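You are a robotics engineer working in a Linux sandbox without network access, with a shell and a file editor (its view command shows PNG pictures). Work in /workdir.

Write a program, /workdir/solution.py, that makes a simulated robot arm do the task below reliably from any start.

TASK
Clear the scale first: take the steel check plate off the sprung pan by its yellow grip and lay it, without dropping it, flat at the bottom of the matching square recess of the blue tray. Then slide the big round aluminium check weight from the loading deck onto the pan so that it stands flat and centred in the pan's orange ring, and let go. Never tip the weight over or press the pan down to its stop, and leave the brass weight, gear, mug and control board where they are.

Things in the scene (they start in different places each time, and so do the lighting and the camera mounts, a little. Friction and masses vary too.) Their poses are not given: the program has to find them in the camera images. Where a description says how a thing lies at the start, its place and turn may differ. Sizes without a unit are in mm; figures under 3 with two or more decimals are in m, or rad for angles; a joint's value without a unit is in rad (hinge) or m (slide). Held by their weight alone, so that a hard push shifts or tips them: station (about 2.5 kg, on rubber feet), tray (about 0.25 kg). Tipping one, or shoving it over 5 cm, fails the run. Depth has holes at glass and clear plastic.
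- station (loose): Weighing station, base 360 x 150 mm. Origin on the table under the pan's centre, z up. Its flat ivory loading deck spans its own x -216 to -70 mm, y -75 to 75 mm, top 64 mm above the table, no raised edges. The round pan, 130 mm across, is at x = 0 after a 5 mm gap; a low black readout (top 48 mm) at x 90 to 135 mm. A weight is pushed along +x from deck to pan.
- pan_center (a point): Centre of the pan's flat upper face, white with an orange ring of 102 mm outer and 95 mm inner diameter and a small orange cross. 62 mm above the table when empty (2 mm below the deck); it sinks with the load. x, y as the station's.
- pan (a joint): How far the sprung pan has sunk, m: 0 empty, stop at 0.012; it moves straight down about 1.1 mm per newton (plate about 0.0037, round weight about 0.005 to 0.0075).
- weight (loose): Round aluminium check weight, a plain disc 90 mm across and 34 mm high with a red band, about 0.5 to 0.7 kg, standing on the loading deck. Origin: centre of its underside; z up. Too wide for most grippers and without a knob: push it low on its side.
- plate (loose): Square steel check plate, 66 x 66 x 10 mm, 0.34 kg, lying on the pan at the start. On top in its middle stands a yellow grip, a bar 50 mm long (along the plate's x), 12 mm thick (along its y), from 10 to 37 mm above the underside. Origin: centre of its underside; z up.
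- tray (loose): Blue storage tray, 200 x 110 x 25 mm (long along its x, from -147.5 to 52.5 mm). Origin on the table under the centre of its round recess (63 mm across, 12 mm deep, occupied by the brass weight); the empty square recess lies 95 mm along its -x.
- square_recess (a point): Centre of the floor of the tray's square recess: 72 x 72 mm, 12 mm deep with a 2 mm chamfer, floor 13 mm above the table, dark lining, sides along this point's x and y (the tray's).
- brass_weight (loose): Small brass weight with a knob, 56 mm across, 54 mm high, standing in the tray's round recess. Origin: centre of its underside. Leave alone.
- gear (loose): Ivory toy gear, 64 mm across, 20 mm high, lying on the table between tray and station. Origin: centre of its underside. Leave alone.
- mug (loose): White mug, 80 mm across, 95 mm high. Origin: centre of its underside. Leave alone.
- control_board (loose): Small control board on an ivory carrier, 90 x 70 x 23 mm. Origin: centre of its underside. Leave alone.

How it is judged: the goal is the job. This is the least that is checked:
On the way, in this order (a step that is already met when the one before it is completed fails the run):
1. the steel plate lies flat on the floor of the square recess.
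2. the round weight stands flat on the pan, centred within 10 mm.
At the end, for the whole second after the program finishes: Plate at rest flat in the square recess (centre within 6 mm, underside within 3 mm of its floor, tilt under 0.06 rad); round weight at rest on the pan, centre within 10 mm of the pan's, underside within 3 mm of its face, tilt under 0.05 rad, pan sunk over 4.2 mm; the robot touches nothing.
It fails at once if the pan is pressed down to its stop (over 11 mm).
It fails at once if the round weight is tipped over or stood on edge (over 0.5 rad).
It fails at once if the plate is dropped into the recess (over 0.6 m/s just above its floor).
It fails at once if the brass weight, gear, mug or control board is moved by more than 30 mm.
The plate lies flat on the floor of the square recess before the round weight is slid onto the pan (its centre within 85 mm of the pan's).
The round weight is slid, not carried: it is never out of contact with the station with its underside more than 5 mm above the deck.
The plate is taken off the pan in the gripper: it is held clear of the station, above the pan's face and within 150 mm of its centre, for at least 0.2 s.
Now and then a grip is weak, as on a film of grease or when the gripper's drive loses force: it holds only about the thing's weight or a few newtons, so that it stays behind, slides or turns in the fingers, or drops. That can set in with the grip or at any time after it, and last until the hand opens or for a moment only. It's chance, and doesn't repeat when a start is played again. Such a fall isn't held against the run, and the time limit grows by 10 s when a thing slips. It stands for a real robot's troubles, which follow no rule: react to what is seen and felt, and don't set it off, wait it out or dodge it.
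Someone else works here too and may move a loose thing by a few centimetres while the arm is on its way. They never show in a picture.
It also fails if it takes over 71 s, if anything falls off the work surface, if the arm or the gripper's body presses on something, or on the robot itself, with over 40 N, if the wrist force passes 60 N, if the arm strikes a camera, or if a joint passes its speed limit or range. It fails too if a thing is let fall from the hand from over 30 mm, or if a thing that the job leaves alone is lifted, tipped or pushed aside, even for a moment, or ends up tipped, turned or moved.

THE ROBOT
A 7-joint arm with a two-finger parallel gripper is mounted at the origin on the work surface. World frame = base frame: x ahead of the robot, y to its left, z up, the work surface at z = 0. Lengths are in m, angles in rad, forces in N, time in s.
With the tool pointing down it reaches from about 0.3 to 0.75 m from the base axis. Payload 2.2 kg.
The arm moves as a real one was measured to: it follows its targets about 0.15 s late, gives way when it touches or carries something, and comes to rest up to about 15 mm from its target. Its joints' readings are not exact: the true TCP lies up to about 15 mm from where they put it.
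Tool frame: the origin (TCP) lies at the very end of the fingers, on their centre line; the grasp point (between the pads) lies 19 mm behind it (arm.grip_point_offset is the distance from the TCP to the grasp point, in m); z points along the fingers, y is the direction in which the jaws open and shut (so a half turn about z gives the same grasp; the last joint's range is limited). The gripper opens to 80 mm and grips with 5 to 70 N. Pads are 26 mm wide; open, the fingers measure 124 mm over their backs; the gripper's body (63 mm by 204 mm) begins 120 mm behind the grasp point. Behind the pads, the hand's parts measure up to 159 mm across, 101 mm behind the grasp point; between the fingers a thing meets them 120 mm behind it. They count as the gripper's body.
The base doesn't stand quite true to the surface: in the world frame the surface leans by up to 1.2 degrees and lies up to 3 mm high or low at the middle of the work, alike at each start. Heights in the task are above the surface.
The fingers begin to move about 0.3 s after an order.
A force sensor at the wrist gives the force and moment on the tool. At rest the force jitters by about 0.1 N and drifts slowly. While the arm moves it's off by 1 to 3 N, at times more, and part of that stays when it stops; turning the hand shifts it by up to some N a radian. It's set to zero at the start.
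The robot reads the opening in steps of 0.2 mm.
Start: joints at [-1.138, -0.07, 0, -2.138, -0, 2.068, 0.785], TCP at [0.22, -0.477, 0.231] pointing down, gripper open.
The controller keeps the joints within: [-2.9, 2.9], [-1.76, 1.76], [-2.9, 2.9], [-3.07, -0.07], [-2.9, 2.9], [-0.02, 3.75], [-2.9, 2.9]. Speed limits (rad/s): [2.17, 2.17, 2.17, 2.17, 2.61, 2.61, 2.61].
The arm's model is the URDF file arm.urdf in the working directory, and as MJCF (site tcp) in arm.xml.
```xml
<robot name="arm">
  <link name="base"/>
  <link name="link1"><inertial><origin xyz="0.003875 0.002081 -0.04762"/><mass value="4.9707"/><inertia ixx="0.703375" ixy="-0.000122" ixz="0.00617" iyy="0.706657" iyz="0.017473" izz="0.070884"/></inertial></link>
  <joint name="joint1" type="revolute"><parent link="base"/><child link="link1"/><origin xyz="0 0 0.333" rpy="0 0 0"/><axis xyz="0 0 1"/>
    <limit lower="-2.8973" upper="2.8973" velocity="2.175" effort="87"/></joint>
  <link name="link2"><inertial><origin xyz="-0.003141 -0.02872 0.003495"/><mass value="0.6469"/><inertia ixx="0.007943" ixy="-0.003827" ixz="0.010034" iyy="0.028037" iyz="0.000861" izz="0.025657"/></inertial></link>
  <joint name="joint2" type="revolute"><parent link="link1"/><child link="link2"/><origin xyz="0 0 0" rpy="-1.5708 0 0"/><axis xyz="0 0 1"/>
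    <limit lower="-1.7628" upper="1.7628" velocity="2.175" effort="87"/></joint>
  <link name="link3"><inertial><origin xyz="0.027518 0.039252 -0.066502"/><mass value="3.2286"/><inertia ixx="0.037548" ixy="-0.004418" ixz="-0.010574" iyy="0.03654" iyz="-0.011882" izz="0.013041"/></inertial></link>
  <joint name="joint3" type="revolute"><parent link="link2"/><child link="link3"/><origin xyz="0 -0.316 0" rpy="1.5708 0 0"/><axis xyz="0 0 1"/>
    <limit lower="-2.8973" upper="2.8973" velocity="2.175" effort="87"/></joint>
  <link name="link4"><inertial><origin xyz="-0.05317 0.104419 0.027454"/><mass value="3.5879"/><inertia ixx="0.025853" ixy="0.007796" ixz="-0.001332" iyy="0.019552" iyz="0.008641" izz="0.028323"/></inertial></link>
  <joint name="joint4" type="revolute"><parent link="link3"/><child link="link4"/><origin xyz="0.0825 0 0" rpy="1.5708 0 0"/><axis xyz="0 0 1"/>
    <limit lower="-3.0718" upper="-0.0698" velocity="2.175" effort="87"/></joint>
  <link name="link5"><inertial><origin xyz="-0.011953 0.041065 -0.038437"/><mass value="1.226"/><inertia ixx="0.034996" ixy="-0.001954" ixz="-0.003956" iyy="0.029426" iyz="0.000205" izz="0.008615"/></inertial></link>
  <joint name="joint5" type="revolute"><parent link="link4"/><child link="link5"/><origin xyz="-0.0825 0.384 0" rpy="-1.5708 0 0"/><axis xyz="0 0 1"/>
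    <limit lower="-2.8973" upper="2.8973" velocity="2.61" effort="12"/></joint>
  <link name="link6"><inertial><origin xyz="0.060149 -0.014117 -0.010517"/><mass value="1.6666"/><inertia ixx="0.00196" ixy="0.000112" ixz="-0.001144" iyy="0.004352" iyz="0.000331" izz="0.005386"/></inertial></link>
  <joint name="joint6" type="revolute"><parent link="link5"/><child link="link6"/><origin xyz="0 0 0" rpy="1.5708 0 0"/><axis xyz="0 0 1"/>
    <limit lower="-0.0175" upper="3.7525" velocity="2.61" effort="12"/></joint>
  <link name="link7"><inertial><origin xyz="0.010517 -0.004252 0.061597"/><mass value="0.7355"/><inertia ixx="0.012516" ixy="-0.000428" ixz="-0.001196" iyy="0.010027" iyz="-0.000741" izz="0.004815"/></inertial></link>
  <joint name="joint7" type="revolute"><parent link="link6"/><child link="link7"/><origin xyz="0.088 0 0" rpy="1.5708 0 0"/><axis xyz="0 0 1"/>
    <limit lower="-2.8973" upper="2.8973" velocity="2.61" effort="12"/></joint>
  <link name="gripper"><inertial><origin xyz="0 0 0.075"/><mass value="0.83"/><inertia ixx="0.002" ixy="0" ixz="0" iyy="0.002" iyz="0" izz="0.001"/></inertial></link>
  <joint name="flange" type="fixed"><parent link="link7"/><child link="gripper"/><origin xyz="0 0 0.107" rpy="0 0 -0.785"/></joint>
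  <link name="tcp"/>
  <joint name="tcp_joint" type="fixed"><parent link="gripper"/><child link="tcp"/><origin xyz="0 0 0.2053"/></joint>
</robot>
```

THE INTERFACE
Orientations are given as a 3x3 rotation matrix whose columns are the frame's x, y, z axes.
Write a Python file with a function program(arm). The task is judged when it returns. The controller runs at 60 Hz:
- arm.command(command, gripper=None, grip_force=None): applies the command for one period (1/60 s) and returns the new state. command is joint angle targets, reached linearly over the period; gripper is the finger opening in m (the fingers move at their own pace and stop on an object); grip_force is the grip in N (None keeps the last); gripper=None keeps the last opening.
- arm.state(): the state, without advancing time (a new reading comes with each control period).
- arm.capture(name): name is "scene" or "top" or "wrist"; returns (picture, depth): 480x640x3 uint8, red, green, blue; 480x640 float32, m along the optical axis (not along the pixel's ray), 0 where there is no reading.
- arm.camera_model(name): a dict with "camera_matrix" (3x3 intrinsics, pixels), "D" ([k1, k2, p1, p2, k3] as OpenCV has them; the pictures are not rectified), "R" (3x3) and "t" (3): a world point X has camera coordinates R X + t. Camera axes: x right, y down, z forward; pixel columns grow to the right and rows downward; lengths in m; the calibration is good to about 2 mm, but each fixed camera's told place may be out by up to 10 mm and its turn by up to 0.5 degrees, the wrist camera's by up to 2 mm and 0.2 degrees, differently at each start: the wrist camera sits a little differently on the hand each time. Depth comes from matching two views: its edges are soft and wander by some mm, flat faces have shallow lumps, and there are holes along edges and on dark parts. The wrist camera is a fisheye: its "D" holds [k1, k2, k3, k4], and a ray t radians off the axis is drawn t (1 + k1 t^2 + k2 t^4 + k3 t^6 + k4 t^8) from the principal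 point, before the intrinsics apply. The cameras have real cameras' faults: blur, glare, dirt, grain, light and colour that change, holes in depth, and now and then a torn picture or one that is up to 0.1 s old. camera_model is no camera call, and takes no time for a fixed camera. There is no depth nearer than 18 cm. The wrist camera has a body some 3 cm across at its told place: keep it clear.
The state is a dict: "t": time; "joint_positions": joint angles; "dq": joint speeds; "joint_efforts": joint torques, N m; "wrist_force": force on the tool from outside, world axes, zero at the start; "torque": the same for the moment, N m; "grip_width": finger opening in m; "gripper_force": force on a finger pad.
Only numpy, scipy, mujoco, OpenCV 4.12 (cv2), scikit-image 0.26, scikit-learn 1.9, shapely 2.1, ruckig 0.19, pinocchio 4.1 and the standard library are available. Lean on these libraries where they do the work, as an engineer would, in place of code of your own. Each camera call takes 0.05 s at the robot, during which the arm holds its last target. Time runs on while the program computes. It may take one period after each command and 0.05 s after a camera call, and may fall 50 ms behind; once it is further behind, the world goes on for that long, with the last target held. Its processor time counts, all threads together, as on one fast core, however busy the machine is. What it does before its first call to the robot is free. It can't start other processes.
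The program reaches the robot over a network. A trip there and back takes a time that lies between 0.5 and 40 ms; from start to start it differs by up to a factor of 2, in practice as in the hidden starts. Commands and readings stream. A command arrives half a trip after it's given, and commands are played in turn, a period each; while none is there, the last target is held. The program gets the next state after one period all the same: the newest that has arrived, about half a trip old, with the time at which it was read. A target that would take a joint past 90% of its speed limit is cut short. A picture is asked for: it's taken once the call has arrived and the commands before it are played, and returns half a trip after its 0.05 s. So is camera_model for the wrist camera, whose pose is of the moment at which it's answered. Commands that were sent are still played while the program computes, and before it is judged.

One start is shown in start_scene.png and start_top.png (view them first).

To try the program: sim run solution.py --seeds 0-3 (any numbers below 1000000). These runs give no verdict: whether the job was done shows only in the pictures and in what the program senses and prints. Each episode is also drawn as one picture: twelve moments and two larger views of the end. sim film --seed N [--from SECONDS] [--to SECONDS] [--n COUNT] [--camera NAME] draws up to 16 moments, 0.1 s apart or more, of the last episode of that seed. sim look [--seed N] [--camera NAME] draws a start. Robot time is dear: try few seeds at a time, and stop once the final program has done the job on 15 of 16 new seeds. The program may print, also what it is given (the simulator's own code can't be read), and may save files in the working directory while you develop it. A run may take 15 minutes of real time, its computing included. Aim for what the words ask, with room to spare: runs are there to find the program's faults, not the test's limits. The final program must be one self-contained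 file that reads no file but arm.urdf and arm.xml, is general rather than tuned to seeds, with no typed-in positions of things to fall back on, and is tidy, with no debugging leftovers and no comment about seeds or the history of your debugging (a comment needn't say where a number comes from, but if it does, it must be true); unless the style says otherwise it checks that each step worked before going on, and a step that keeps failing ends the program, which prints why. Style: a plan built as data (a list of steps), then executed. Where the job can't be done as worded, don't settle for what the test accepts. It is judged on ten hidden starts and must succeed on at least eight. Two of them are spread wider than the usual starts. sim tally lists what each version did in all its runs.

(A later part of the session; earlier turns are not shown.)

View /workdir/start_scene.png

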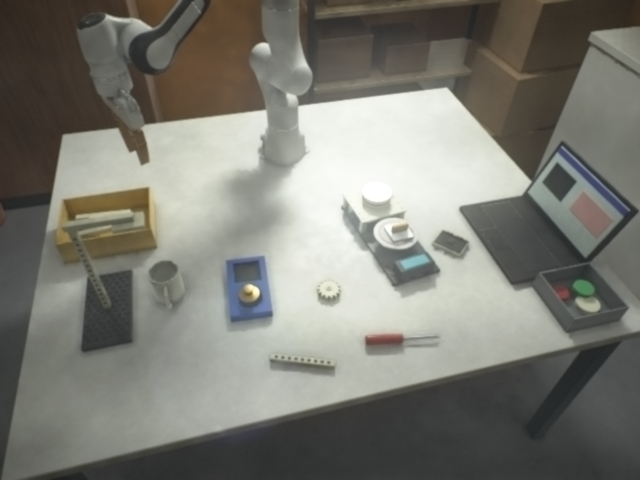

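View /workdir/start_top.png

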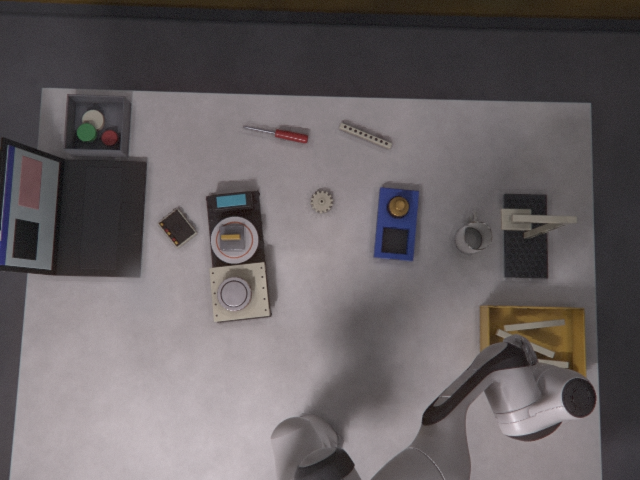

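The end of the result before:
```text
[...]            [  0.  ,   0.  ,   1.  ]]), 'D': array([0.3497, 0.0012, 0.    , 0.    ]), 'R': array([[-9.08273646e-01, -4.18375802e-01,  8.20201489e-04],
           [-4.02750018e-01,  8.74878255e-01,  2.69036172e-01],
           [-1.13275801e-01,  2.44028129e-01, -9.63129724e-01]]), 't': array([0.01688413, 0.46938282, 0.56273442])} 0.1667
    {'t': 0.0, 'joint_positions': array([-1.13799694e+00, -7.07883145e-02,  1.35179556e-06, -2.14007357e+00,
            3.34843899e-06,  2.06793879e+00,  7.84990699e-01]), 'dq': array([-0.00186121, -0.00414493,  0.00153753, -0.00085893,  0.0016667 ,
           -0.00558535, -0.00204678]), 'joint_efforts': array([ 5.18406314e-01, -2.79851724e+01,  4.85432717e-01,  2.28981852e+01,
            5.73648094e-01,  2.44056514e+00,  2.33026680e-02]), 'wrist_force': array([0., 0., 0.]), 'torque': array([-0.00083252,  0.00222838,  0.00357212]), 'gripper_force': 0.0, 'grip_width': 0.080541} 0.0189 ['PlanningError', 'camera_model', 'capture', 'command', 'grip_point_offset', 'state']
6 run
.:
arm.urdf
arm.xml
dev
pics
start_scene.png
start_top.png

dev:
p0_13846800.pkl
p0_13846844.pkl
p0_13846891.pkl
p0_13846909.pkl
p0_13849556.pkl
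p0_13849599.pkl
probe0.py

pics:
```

```bash
cd /workdir; cat > dev/v0.py <<'E'
import pickle,glob,cv2,numpy as np,mujoco
np.set_printoptions(precision=4,suppress=True)
ds=[pickle.load(open(f,'rb')) for f in sorted(glob.glob('dev/p0_*.pkl'))]
ims=[cv2.resize(d['top'][0][0][100:380,120:520],None,fx=1.6,fy=1.6,interpolation=cv2.INTER_CUBIC) for d in ds]
cv2.imwrite('dev/a.png',np.vstack([np.hstack(ims[:3]),np.hstack(ims[3:])])[...,::-1])
d=ds[0]
def col(z,a,b): 
    c=cv2.applyColorMap((np.clip((z-a)/(b-a),0,1)*255).astype(np.uint8),cv2.COLORMAP_TURBO);c[z==0]=0;return c
cv2.imwrite('dev/b.png',np.vstack([np.hstack([d['wrist'][0][0][...,::-1],col(d['wrist'][0][1],.1,.6)]),np.hstack([col(d['top'][0][1],1.45,1.75),col(d['scene'][0][1],1,2)])]))
m=mujoco.MjModel.from_xml_path('arm.xml');x=mujoco.MjData(m);x.qpos[:]=d['s']['joint_positions'];mujoco.mj_kinematics(m,x)
R=x.site_xmat[0].reshape(3,3);p=x.site_xpos[0];c=d['wrist'][1]
print(R,p);print(R.T@c['R'].T,R.T@(-c['R'].T@c['t']-p))
for n in ['top','scene']: c=d[n][1];print(-c['R'].T@c['t'])
E
python3 dev/v0.py
```

View /workdir/dev/a.png

View /workdir/dev/b.png

```text
[[ 0.4194 -0.9078 -0.0006]
 [-0.9078 -0.4194  0.0012]
 [-0.0013 -0.     -1.    ]] [ 0.2199 -0.4759  0.2305]
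[[-0.0011 -0.9635 -0.2677]
 [ 1.     -0.0013  0.0005]
 [-0.0008 -0.2677  0.9635]] [ 0.079  -0.0165 -0.1853]
[ 0.3643 -0.0074  1.6923]
[ 1.4553 -0.275   1.0985]
```

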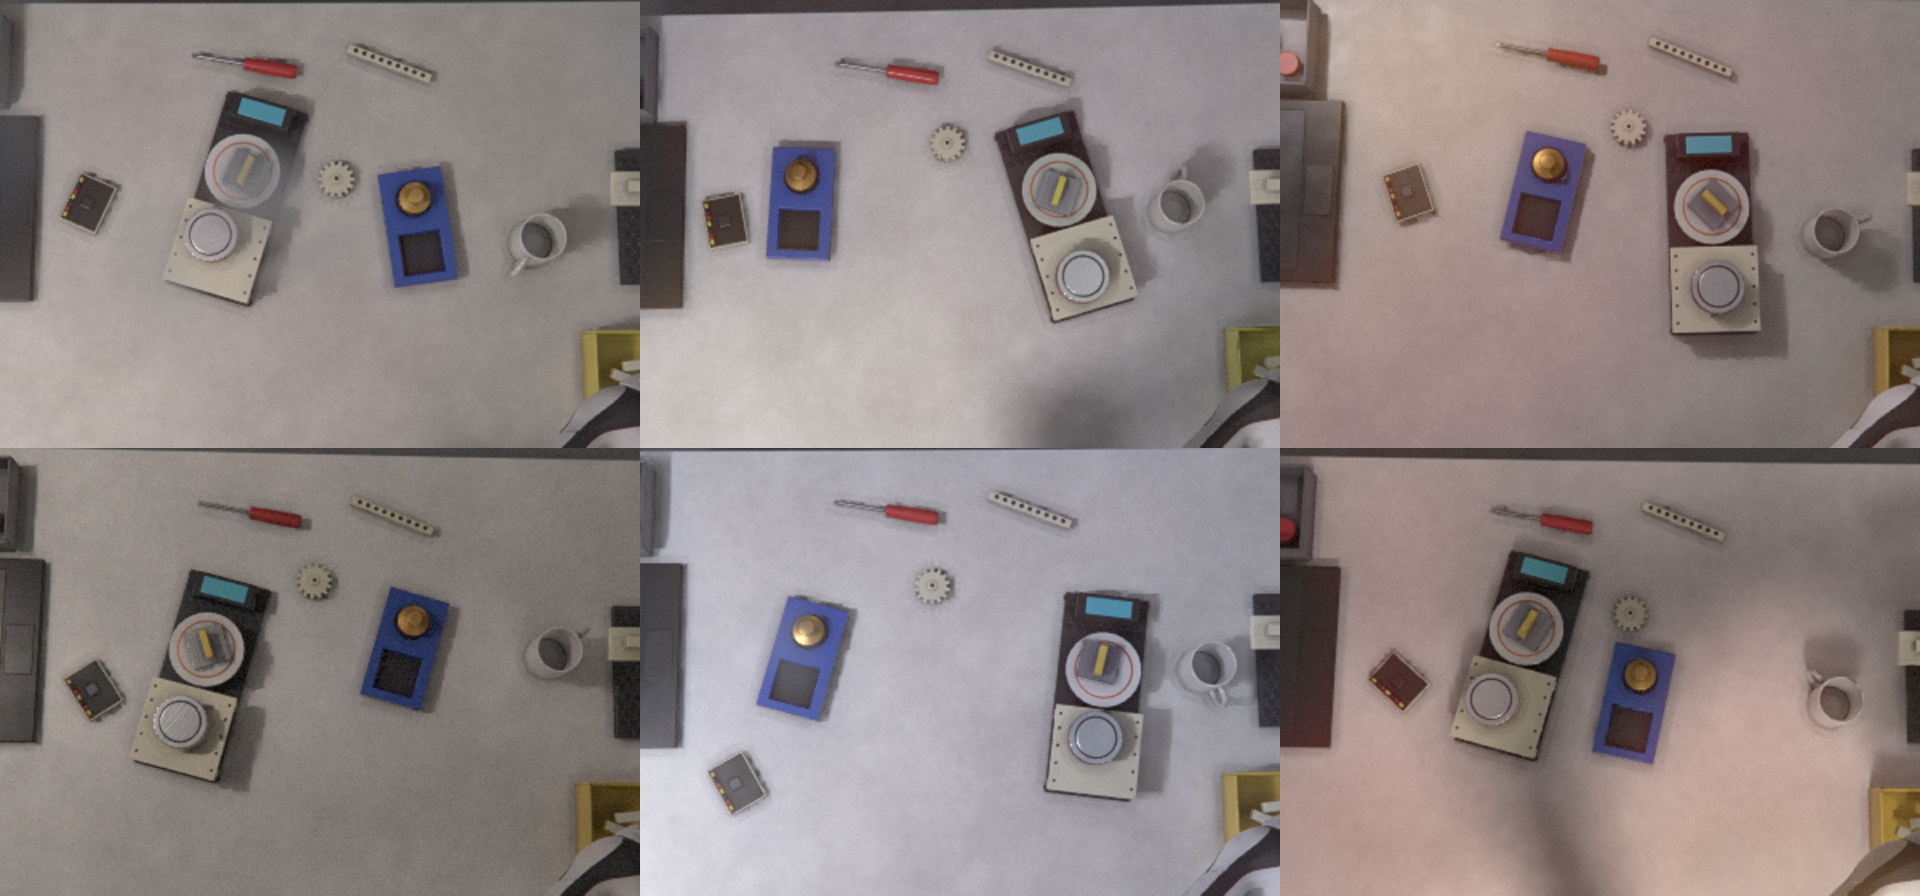

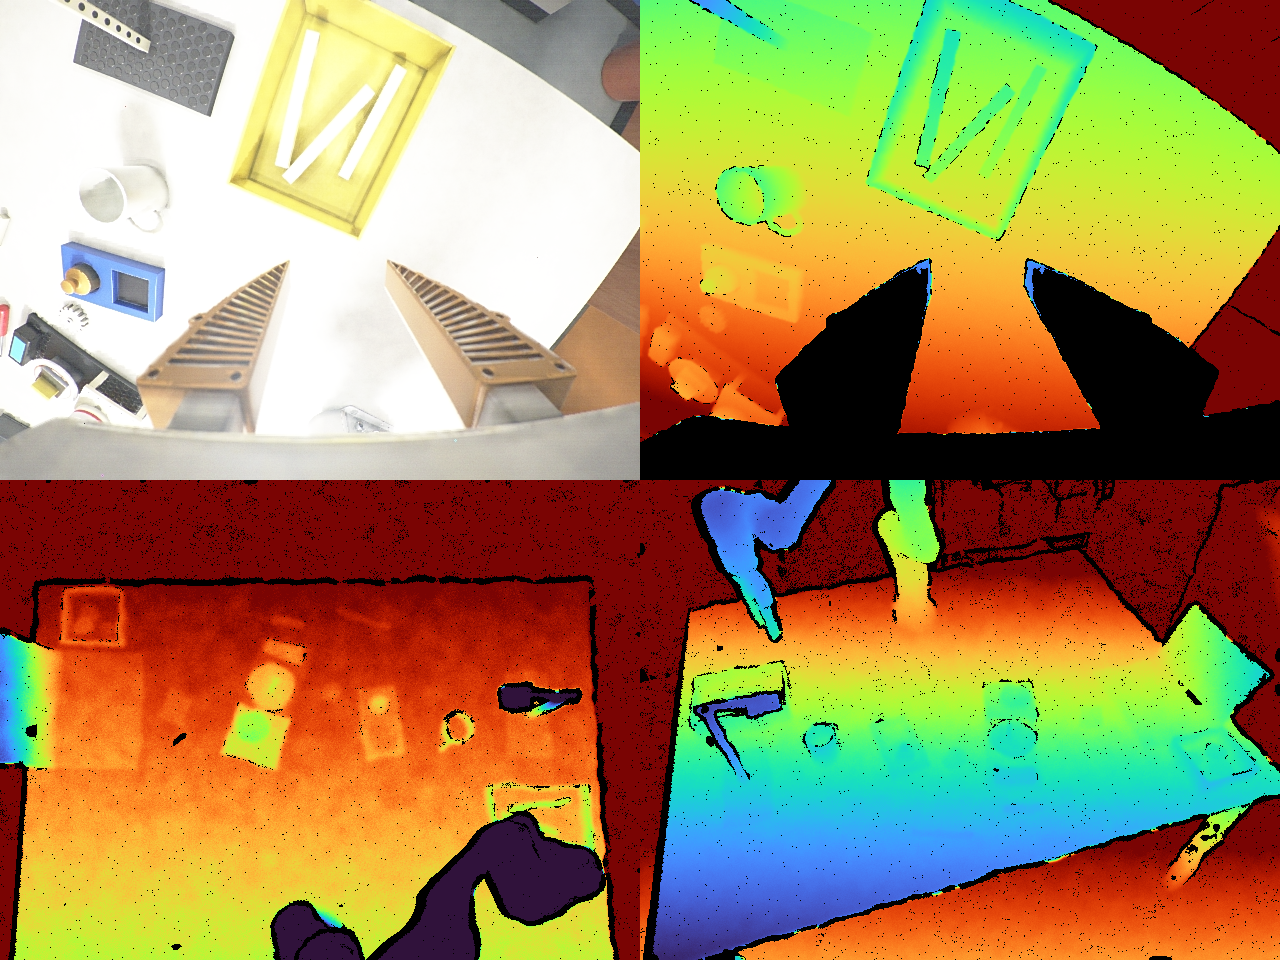

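```bash
cd /workdir; cat > dev/base.py <<'E'
import cv2, mujoco, numpy as np
from scipy.spatial.transform import Rotation
cv2.setNumThreads(1)
DT=1/60
M=mujoco.MjModel.from_xml_path('arm.xml'); X=mujoco.MjData(M)
def fk(q):
    X.qpos[:]=q; mujoco.mj_kinematics(M,X); return X.site_xpos[0].copy(),X.site_xmat[0].reshape(3,3).copy()
def jac(q):
    fk(q); mujoco.mj_comPos(M,X); J=np.zeros((6,7)); mujoco.mj_jacSite(M,X,J[:3],J[3:],0); return J
def ik(p,R,q,n=4):
    q=q.copy()
    for _ in range(n):
        a,B=fk(q); J=jac(q); e=np.r_[p-a,cv2.Rodrigues(R@B.T)[0].ravel()]
        J=np.vstack([J,[0,0,1,0,0,0,0]]); e=np.r_[e,-q[2]]
        q+=np.linalg.solve(J.T@J+1e-6*np.eye(7),J.T@e)
    return q
def down(yaw,tilt=0):
    return Rotation.from_euler('ZY',[yaw,-tilt]).as_matrix()@np.diag([1.,-1,-1])
def rays(c,fish):
    uv=np.dstack(np.meshgrid(np.arange(640.),np.arange(480.))).reshape(-1,1,2)
    xy=(cv2.fisheye.undistortPoints if fish else cv2.undistortPoints)(uv,c['camera_matrix'],c['D']).reshape(480,640,2)
    return np.dstack([xy,np.ones((480,640))])
def cloud(z,c,fish):
    return (rays(c,fish)*z[...,None]-c['t'])@c['R']
def coarse(img,z,c):
    P=cloud(z,c,False); ok=(z>0)&(P[...,0]>.2)&(P[...,0]<.85)&(abs(P[...,1])<.48)
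    Q=P[ok][::7]; k=abs(Q[:,2]-np.median(Q[:,2]))<.025
    for _ in range(4):
        A=np.c_[Q[:,:2],np.ones(len(Q))]; w=np.linalg.lstsq(A[k],Q[k,2],rcond=None)[0]; k=abs(A@w-Q[:,2])<.006
    H=P[...,2]-P[...,:2]@w[:2]-w[2]
    f=img.astype(float); f=f/np.median(f[ok&(abs(H)<.005)],0)
    def big(m):
        n,l,s,_=cv2.connectedComponentsWithStats(m.astype(np.uint8)); return l==1+np.argmax(s[1:,4])
    blue=big(ok&(f[...,2]>1.6*f[...,0])&(f[...,2]>1.4*f[...,1]))
    tray=P[blue].mean(0)
    wt=big(cv2.morphologyEx((ok&(abs(H-.098)<.012)).astype(np.uint8),cv2.MORPH_OPEN,np.ones((11,11))))
    wt=P[wt].mean(0)
    y=big(ok&(f[...,2]<.6*f[...,1])&(f[...,1]>.7*f[...,0])&(H>.055)&(H<.11)&(np.linalg.norm(P-wt,axis=2)<.25))
    g=P[y]; v=np.linalg.svd(g[:,:2]-g[:,:2].mean(0))[2][0]
    return w,tray,wt,g.mean(0),np.arctan(v[1]/v[0])
E
cat > dev/t.py <<'E'
exec(open('dev/base.py').read())
import pickle,glob
np.set_printoptions(precision=4,suppress=True)
for f in sorted(glob.glob('dev/p0_*.pkl')):
    d=pickle.load(open(f,'rb'));print(coarse(*d['top'][0],d['top'][1]))
P=cloud(d['top'][0][1],d['top'][1],False);ok=(d['top'][0][1]>0)&(P[...,0]>.45)&(P[...,1]<-.3)&(P[...,2]>.12);print(P[ok].min(0),P[ok].max(0))
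ok=(d['top'][0][1]>0)&(P[...,1]>.2)&(P[...,2]>.12);print(P[ok].min(0),P[ok].max(0))
E
python3 dev/t.py
cat dev/base.py > dev/probe1.py; cat >> dev/probe1.py <<'E'
import pickle,time
def program(arm):
    log=[];shots=[]
    s=arm.state(); S={'q':s['joint_positions'].copy(),'g':.08}; S['p'],S['R']=fk(S['q'])
    def cmd(q):
        s=arm.command(q,S['g']); log.append((q.copy(),s)); S['q']=q
    def move(p,R,T,hold=.8):
        p=np.array(p);p0,R0=S['p'],S['R']; r=cv2.Rodrigues(R@R0.T)[0]; n=int(T*60)
        for i in range(1,n+1):
            u=i/n;u=u**3*(10-15*u+6*u*u)
            cmd(ik(p0+(p-p0)*u,cv2.Rodrigues(r*u)[0]@R0,S['q'],2))
        S['p'],S['R']=p,R
        for i in range(int(hold*60)): cmd(S['q'])
    def shot(tag,n='wrist'):
        shots.append((tag,n,*arm.capture(n),arm.camera_model(n),arm.state()))
    shot('top','top');shot('top','scene')
    w,tray,wt,g,yaw=coarse(*shots[0][2:5])
    move([tray[0]-.05,tray[1],.16],down(0),2.2);shot('tray16')
    move([tray[0]-.05,tray[1],.09],down(0),1);shot('tray9')
    move([tray[0]-.05,tray[1],.18],down(0),1,0)
    move([g[0]-.07,g[1],.18],down(0),1.6);shot('st18')
    S['g']=.04
    move([g[0],g[1],.135],down(yaw),1.3);shot('pl')
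    move([g[0],g[1],.115],down(yaw),.6);shot('pl2')
    move([g[0],g[1],.135],down(yaw),.6,0)
    move([wt[0]-.07,wt[1],.135],down(0),1.5);shot('wt');shot('wt','scene')
    S['g']=0
    move([wt[0]-.07,wt[1],.135],down(0,.2),1);shot('wt2')
    pickle.dump((log,shots),open('dev/p1_%d.pkl'%(time.time()*1000%1e8),'wb'))
E
sim run dev/probe1.py --seeds 0-3; ls pics
```

```text
seed 0: stopped at 0.11 s: the program stopped with an error, or used up its computing time (0.11 s)
  peaks (forces smoothed over 0.04 s; joint_speed as a share of its limit): {'wrist_N': 0.06, 'joint_speed': 0.0}
  printed:
    Traceback (most recent call last):
      File "/workdir/dev/probe1.py", line 57, in program
        w,tray,wt,g,yaw=coarse(*shots[0][2:5])
                        ~~~~~~^^^^^^^^^^^^^^^^
      File "/workdir/dev/probe1.py", line 38, in coarse
        y=big(ok&(f[...,2]<.6*f[...,1])&(f[...,1]>.7*f[...,0])&(H>.055)&(H<.11)&(np.linalg.norm(P-wt,axis=2)<.25))
      File "/workdir/dev/probe1.py", line 33, in big
        n,l,s,_=cv2.connectedComponentsWithStats(m.astype(np.uint8)); return l==1+np.argmax(s[1:,4])
                                                                                  ~~~~~~~~~^^^^^^^^^
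    ValueError: attempt to get argmax of an empty sequence
seed 1: ran (18.36 s, 0.09 s of it while the program computed)
  peaks (forces smoothed over 0.04 s; joint_speed as a share of its limit): {'wrist_N': 2.03, 'joint_speed': 0.81}
seed 2: ran (18.38 s, 0.08 s of it while the program computed)
  peaks (forces smoothed over 0.04 s; joint_speed as a share of its limit): {'wrist_N': 1.61, 'joint_speed': 0.37}
seed 3: ran (18.39 s, 0.08 s of it while the program computed)
  peaks (forces smoothed over 0.04 s; joint_speed as a share of its limit): {'wrist_N': 1.44, 'joint_speed': 0.59}
seed 1 drawn, picture: /workdir/pics/film_10_1.png
seed 2 drawn, picture: /workdir/pics/film_10_2.png
seed 3 drawn, picture: /workdir/pics/film_10_3.png
4 run
film_10_1.png
film_10_2.png
film_10_3.png
Traceback (most recent call last):
  File "/workdir/dev/t.py", line 5, in <module>
    d=pickle.load(open(f,'rb'));print(coarse(*d['top'][0],d['top'][1]))
                                      ~~~~~~^^^^^^^^^^^^^^^^^^^^^^^^^^
  File "<string>", line 38, in coarse
  File "<string>", line 33, in big
ValueError: attempt to get argmax of an empty sequence
```

```bash
cd /workdir; cat > dev/v1.py <<'E'
exec(open('dev/base.py').read())
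import pickle,glob
import matplotlib; 
E
python3 -c "import matplotlib" ; cat > dev/v1.py <<'E'
exec(open('dev/base.py').read())
import pickle,glob
np.set_printoptions(precision=1,suppress=True,linewidth=200)
rows=[]
for f in sorted(glob.glob('dev/p1_*.pkl')):
    log,sh=pickle.load(open(f,'rb'))
    rows.append(np.hstack([s[2] for s in sh if s[0] in('tray9','st18','pl2') ]))
    for s in sh[2:]:
        t=s[5]['t'];i=min(np.searchsorted([l[1]['t'] for l in log],t),len(log))-1
        print(s[0],(fk(s[5]['joint_positions'])[0]-fk(log[i][0])[0])*1e3,(s[5]['joint_positions']-log[i][0])*1e3,s[5]['wrist_force'],s[5]['grip_width'])
cv2.imwrite('dev/a.png',np.vstack(rows)[...,::-1])
cv2.imwrite('dev/b.png',np.vstack([np.hstack([s[2] for s in sh[-3:]]),np.hstack([s[2] for s in sh[2:7:2]])])[...,::-1])
E
python3 dev/v1.py
```

View /workdir/dev/a.png

View /workdir/dev/b.png

View /workdir/pics/film_10_1.png

```text
tray16 [-1.8  1.6 -0.8] [-20.  -10.9  20.9 -19.4   0.   15.8  15.6] [ 0.1  0.5 -0.2] 0.080028
tray9 [-4.   2.6 -0.6] [-20.    2.3  20.7   6.4   0.  -23.4  15.4] [0.5 0.7 0.3] 0.080028
st18 [-4.9 -2.6 -0.5] [-21.1 -11.2  19.1 -15.2   0.   -0.9 -15.1] [-0.1  0.6  0. ] 0.080028
pl [-5.3 -0.2 -0.2] [  1.5 -11.    0.5 -16.5   0.    1.1  16.6] [-0.2  0.7 -0.3] 0.040014
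pl2 [-5.9 -0.4 -1.1] [  1.5  -0.7   0.5   0.3   0.  -19.3  16.6] [-0.2  0.7  0. ] 0.040014
wt [-1.5 -2.2 -3. ] [-15.4  18.8  13.5  20.    0.  -29.1 -15.4] [ 0.   0.8 -0.1] 0.040014
wt [-1.5 -2.2 -3. ] [-15.4  18.8  13.5  20.    0.  -29.1 -15.4] [ 0.1  0.6 -0. ] 0.040014
wt2 [-1.9 -1.5 -4.8] [-14.7  20.9  13.5  20.   26.2 -28.4 -28.7] [-0.   0.8 -0. ] 0.000513
tray16 [-1.7 -0.  -1.4] [-21.2  -7.4  21.  -15.3   0.9  14.   14.8] [-0.7 -0.2 -0.2] 0.080028
tray9 [-4.8 -0.1 -0.7] [-21.2   2.6  20.8   6.8   0.9 -24.9  14.7] [-0.9 -0.  -0.1] 0.080028
st18 [-0.4  1.6 -1.1] [ 17.3 -11.2 -15.1 -20.4   0.9  21.9  15.7] [-0.7 -0.1 -0.4] 0.080028
pl [-5.1  1.  -0. ] [ -5.5 -10.    3.9 -13.4   0.9  -2.4  14. ] [-1.  -0.4 -0.4] 0.040014
pl2 [-4.7  0.8 -0.9] [ -5.5   0.7   3.9   2.7   0.9 -18.9  13.9] [-1.2 -0.2 -0.4] 0.040014
wt [-1.5  2.  -2.5] [  7.6  18.4  -6.1  18.1   0.9 -25.8 -13.7] [-1.  -0.  -0.5] 0.040014
wt [-1.5  2.  -2.5] [  7.6  18.4  -6.1  18.1   0.9 -25.8 -13.7] [-1.   0.  -0.4] 0.040014
wt2 [-1.6  1.1 -4.4] [  7.9  22.3  -6.1  18.9 -25.2 -24.1  27.8] [-0.7  0.  -0.4] 0.000513
tray16 [-1.1  1.9 -1.3] [-19.9 -12.3  19.8 -25.9   8.7  29.9  11.8] [ 0.8  2.1 -0.1] 0.080028
tray9 [-5.7 -0.3 -0.8] [-19.9   2.1  19.6   6.1   8.7 -24.8  11.4] [ 0.8  2.  -0. ] 0.080028
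st18 [-6.4  4.1 -0. ] [ 16.5 -10.9 -15.2 -11.5   7.4 -11.7  13.3] [0.9 1.9 0.2] 0.080028
pl [-5.2  1.  -0.3] [ -5.2 -10.5   2.2 -15.3   7.4  -0.6 -18.8] [1.1 1.3 0.1] 0.040014
pl2 [-5.6  1.1 -1.1] [ -5.2  -0.2   2.2   1.2   7.4 -20.2 -18.6] [ 0.9  1.2 -0.1] 0.040014
wt [-0.8  3.3 -2.5] [ 10.5  18.1  -8.2  18.1   7.4 -25.9  14. ] [ 0.8  2.  -0.2] 0.040014
wt [-0.8  3.3 -2.5] [ 10.5  18.1  -8.2  18.1   7.4 -25.9  14. ] [ 0.9  2.  -0.1] 0.040014
wt2 [-1.6  0.9 -4.4] [  9.4  22.1  -8.2  19.  -25.4 -24.3  27.6] [0.4 1.9 0.5] 0.000513
Traceback (most recent call last):
  File "<string>", line 1, in <module>
    import matplotlib
ModuleNotFoundError: No module named 'matplotlib'
```

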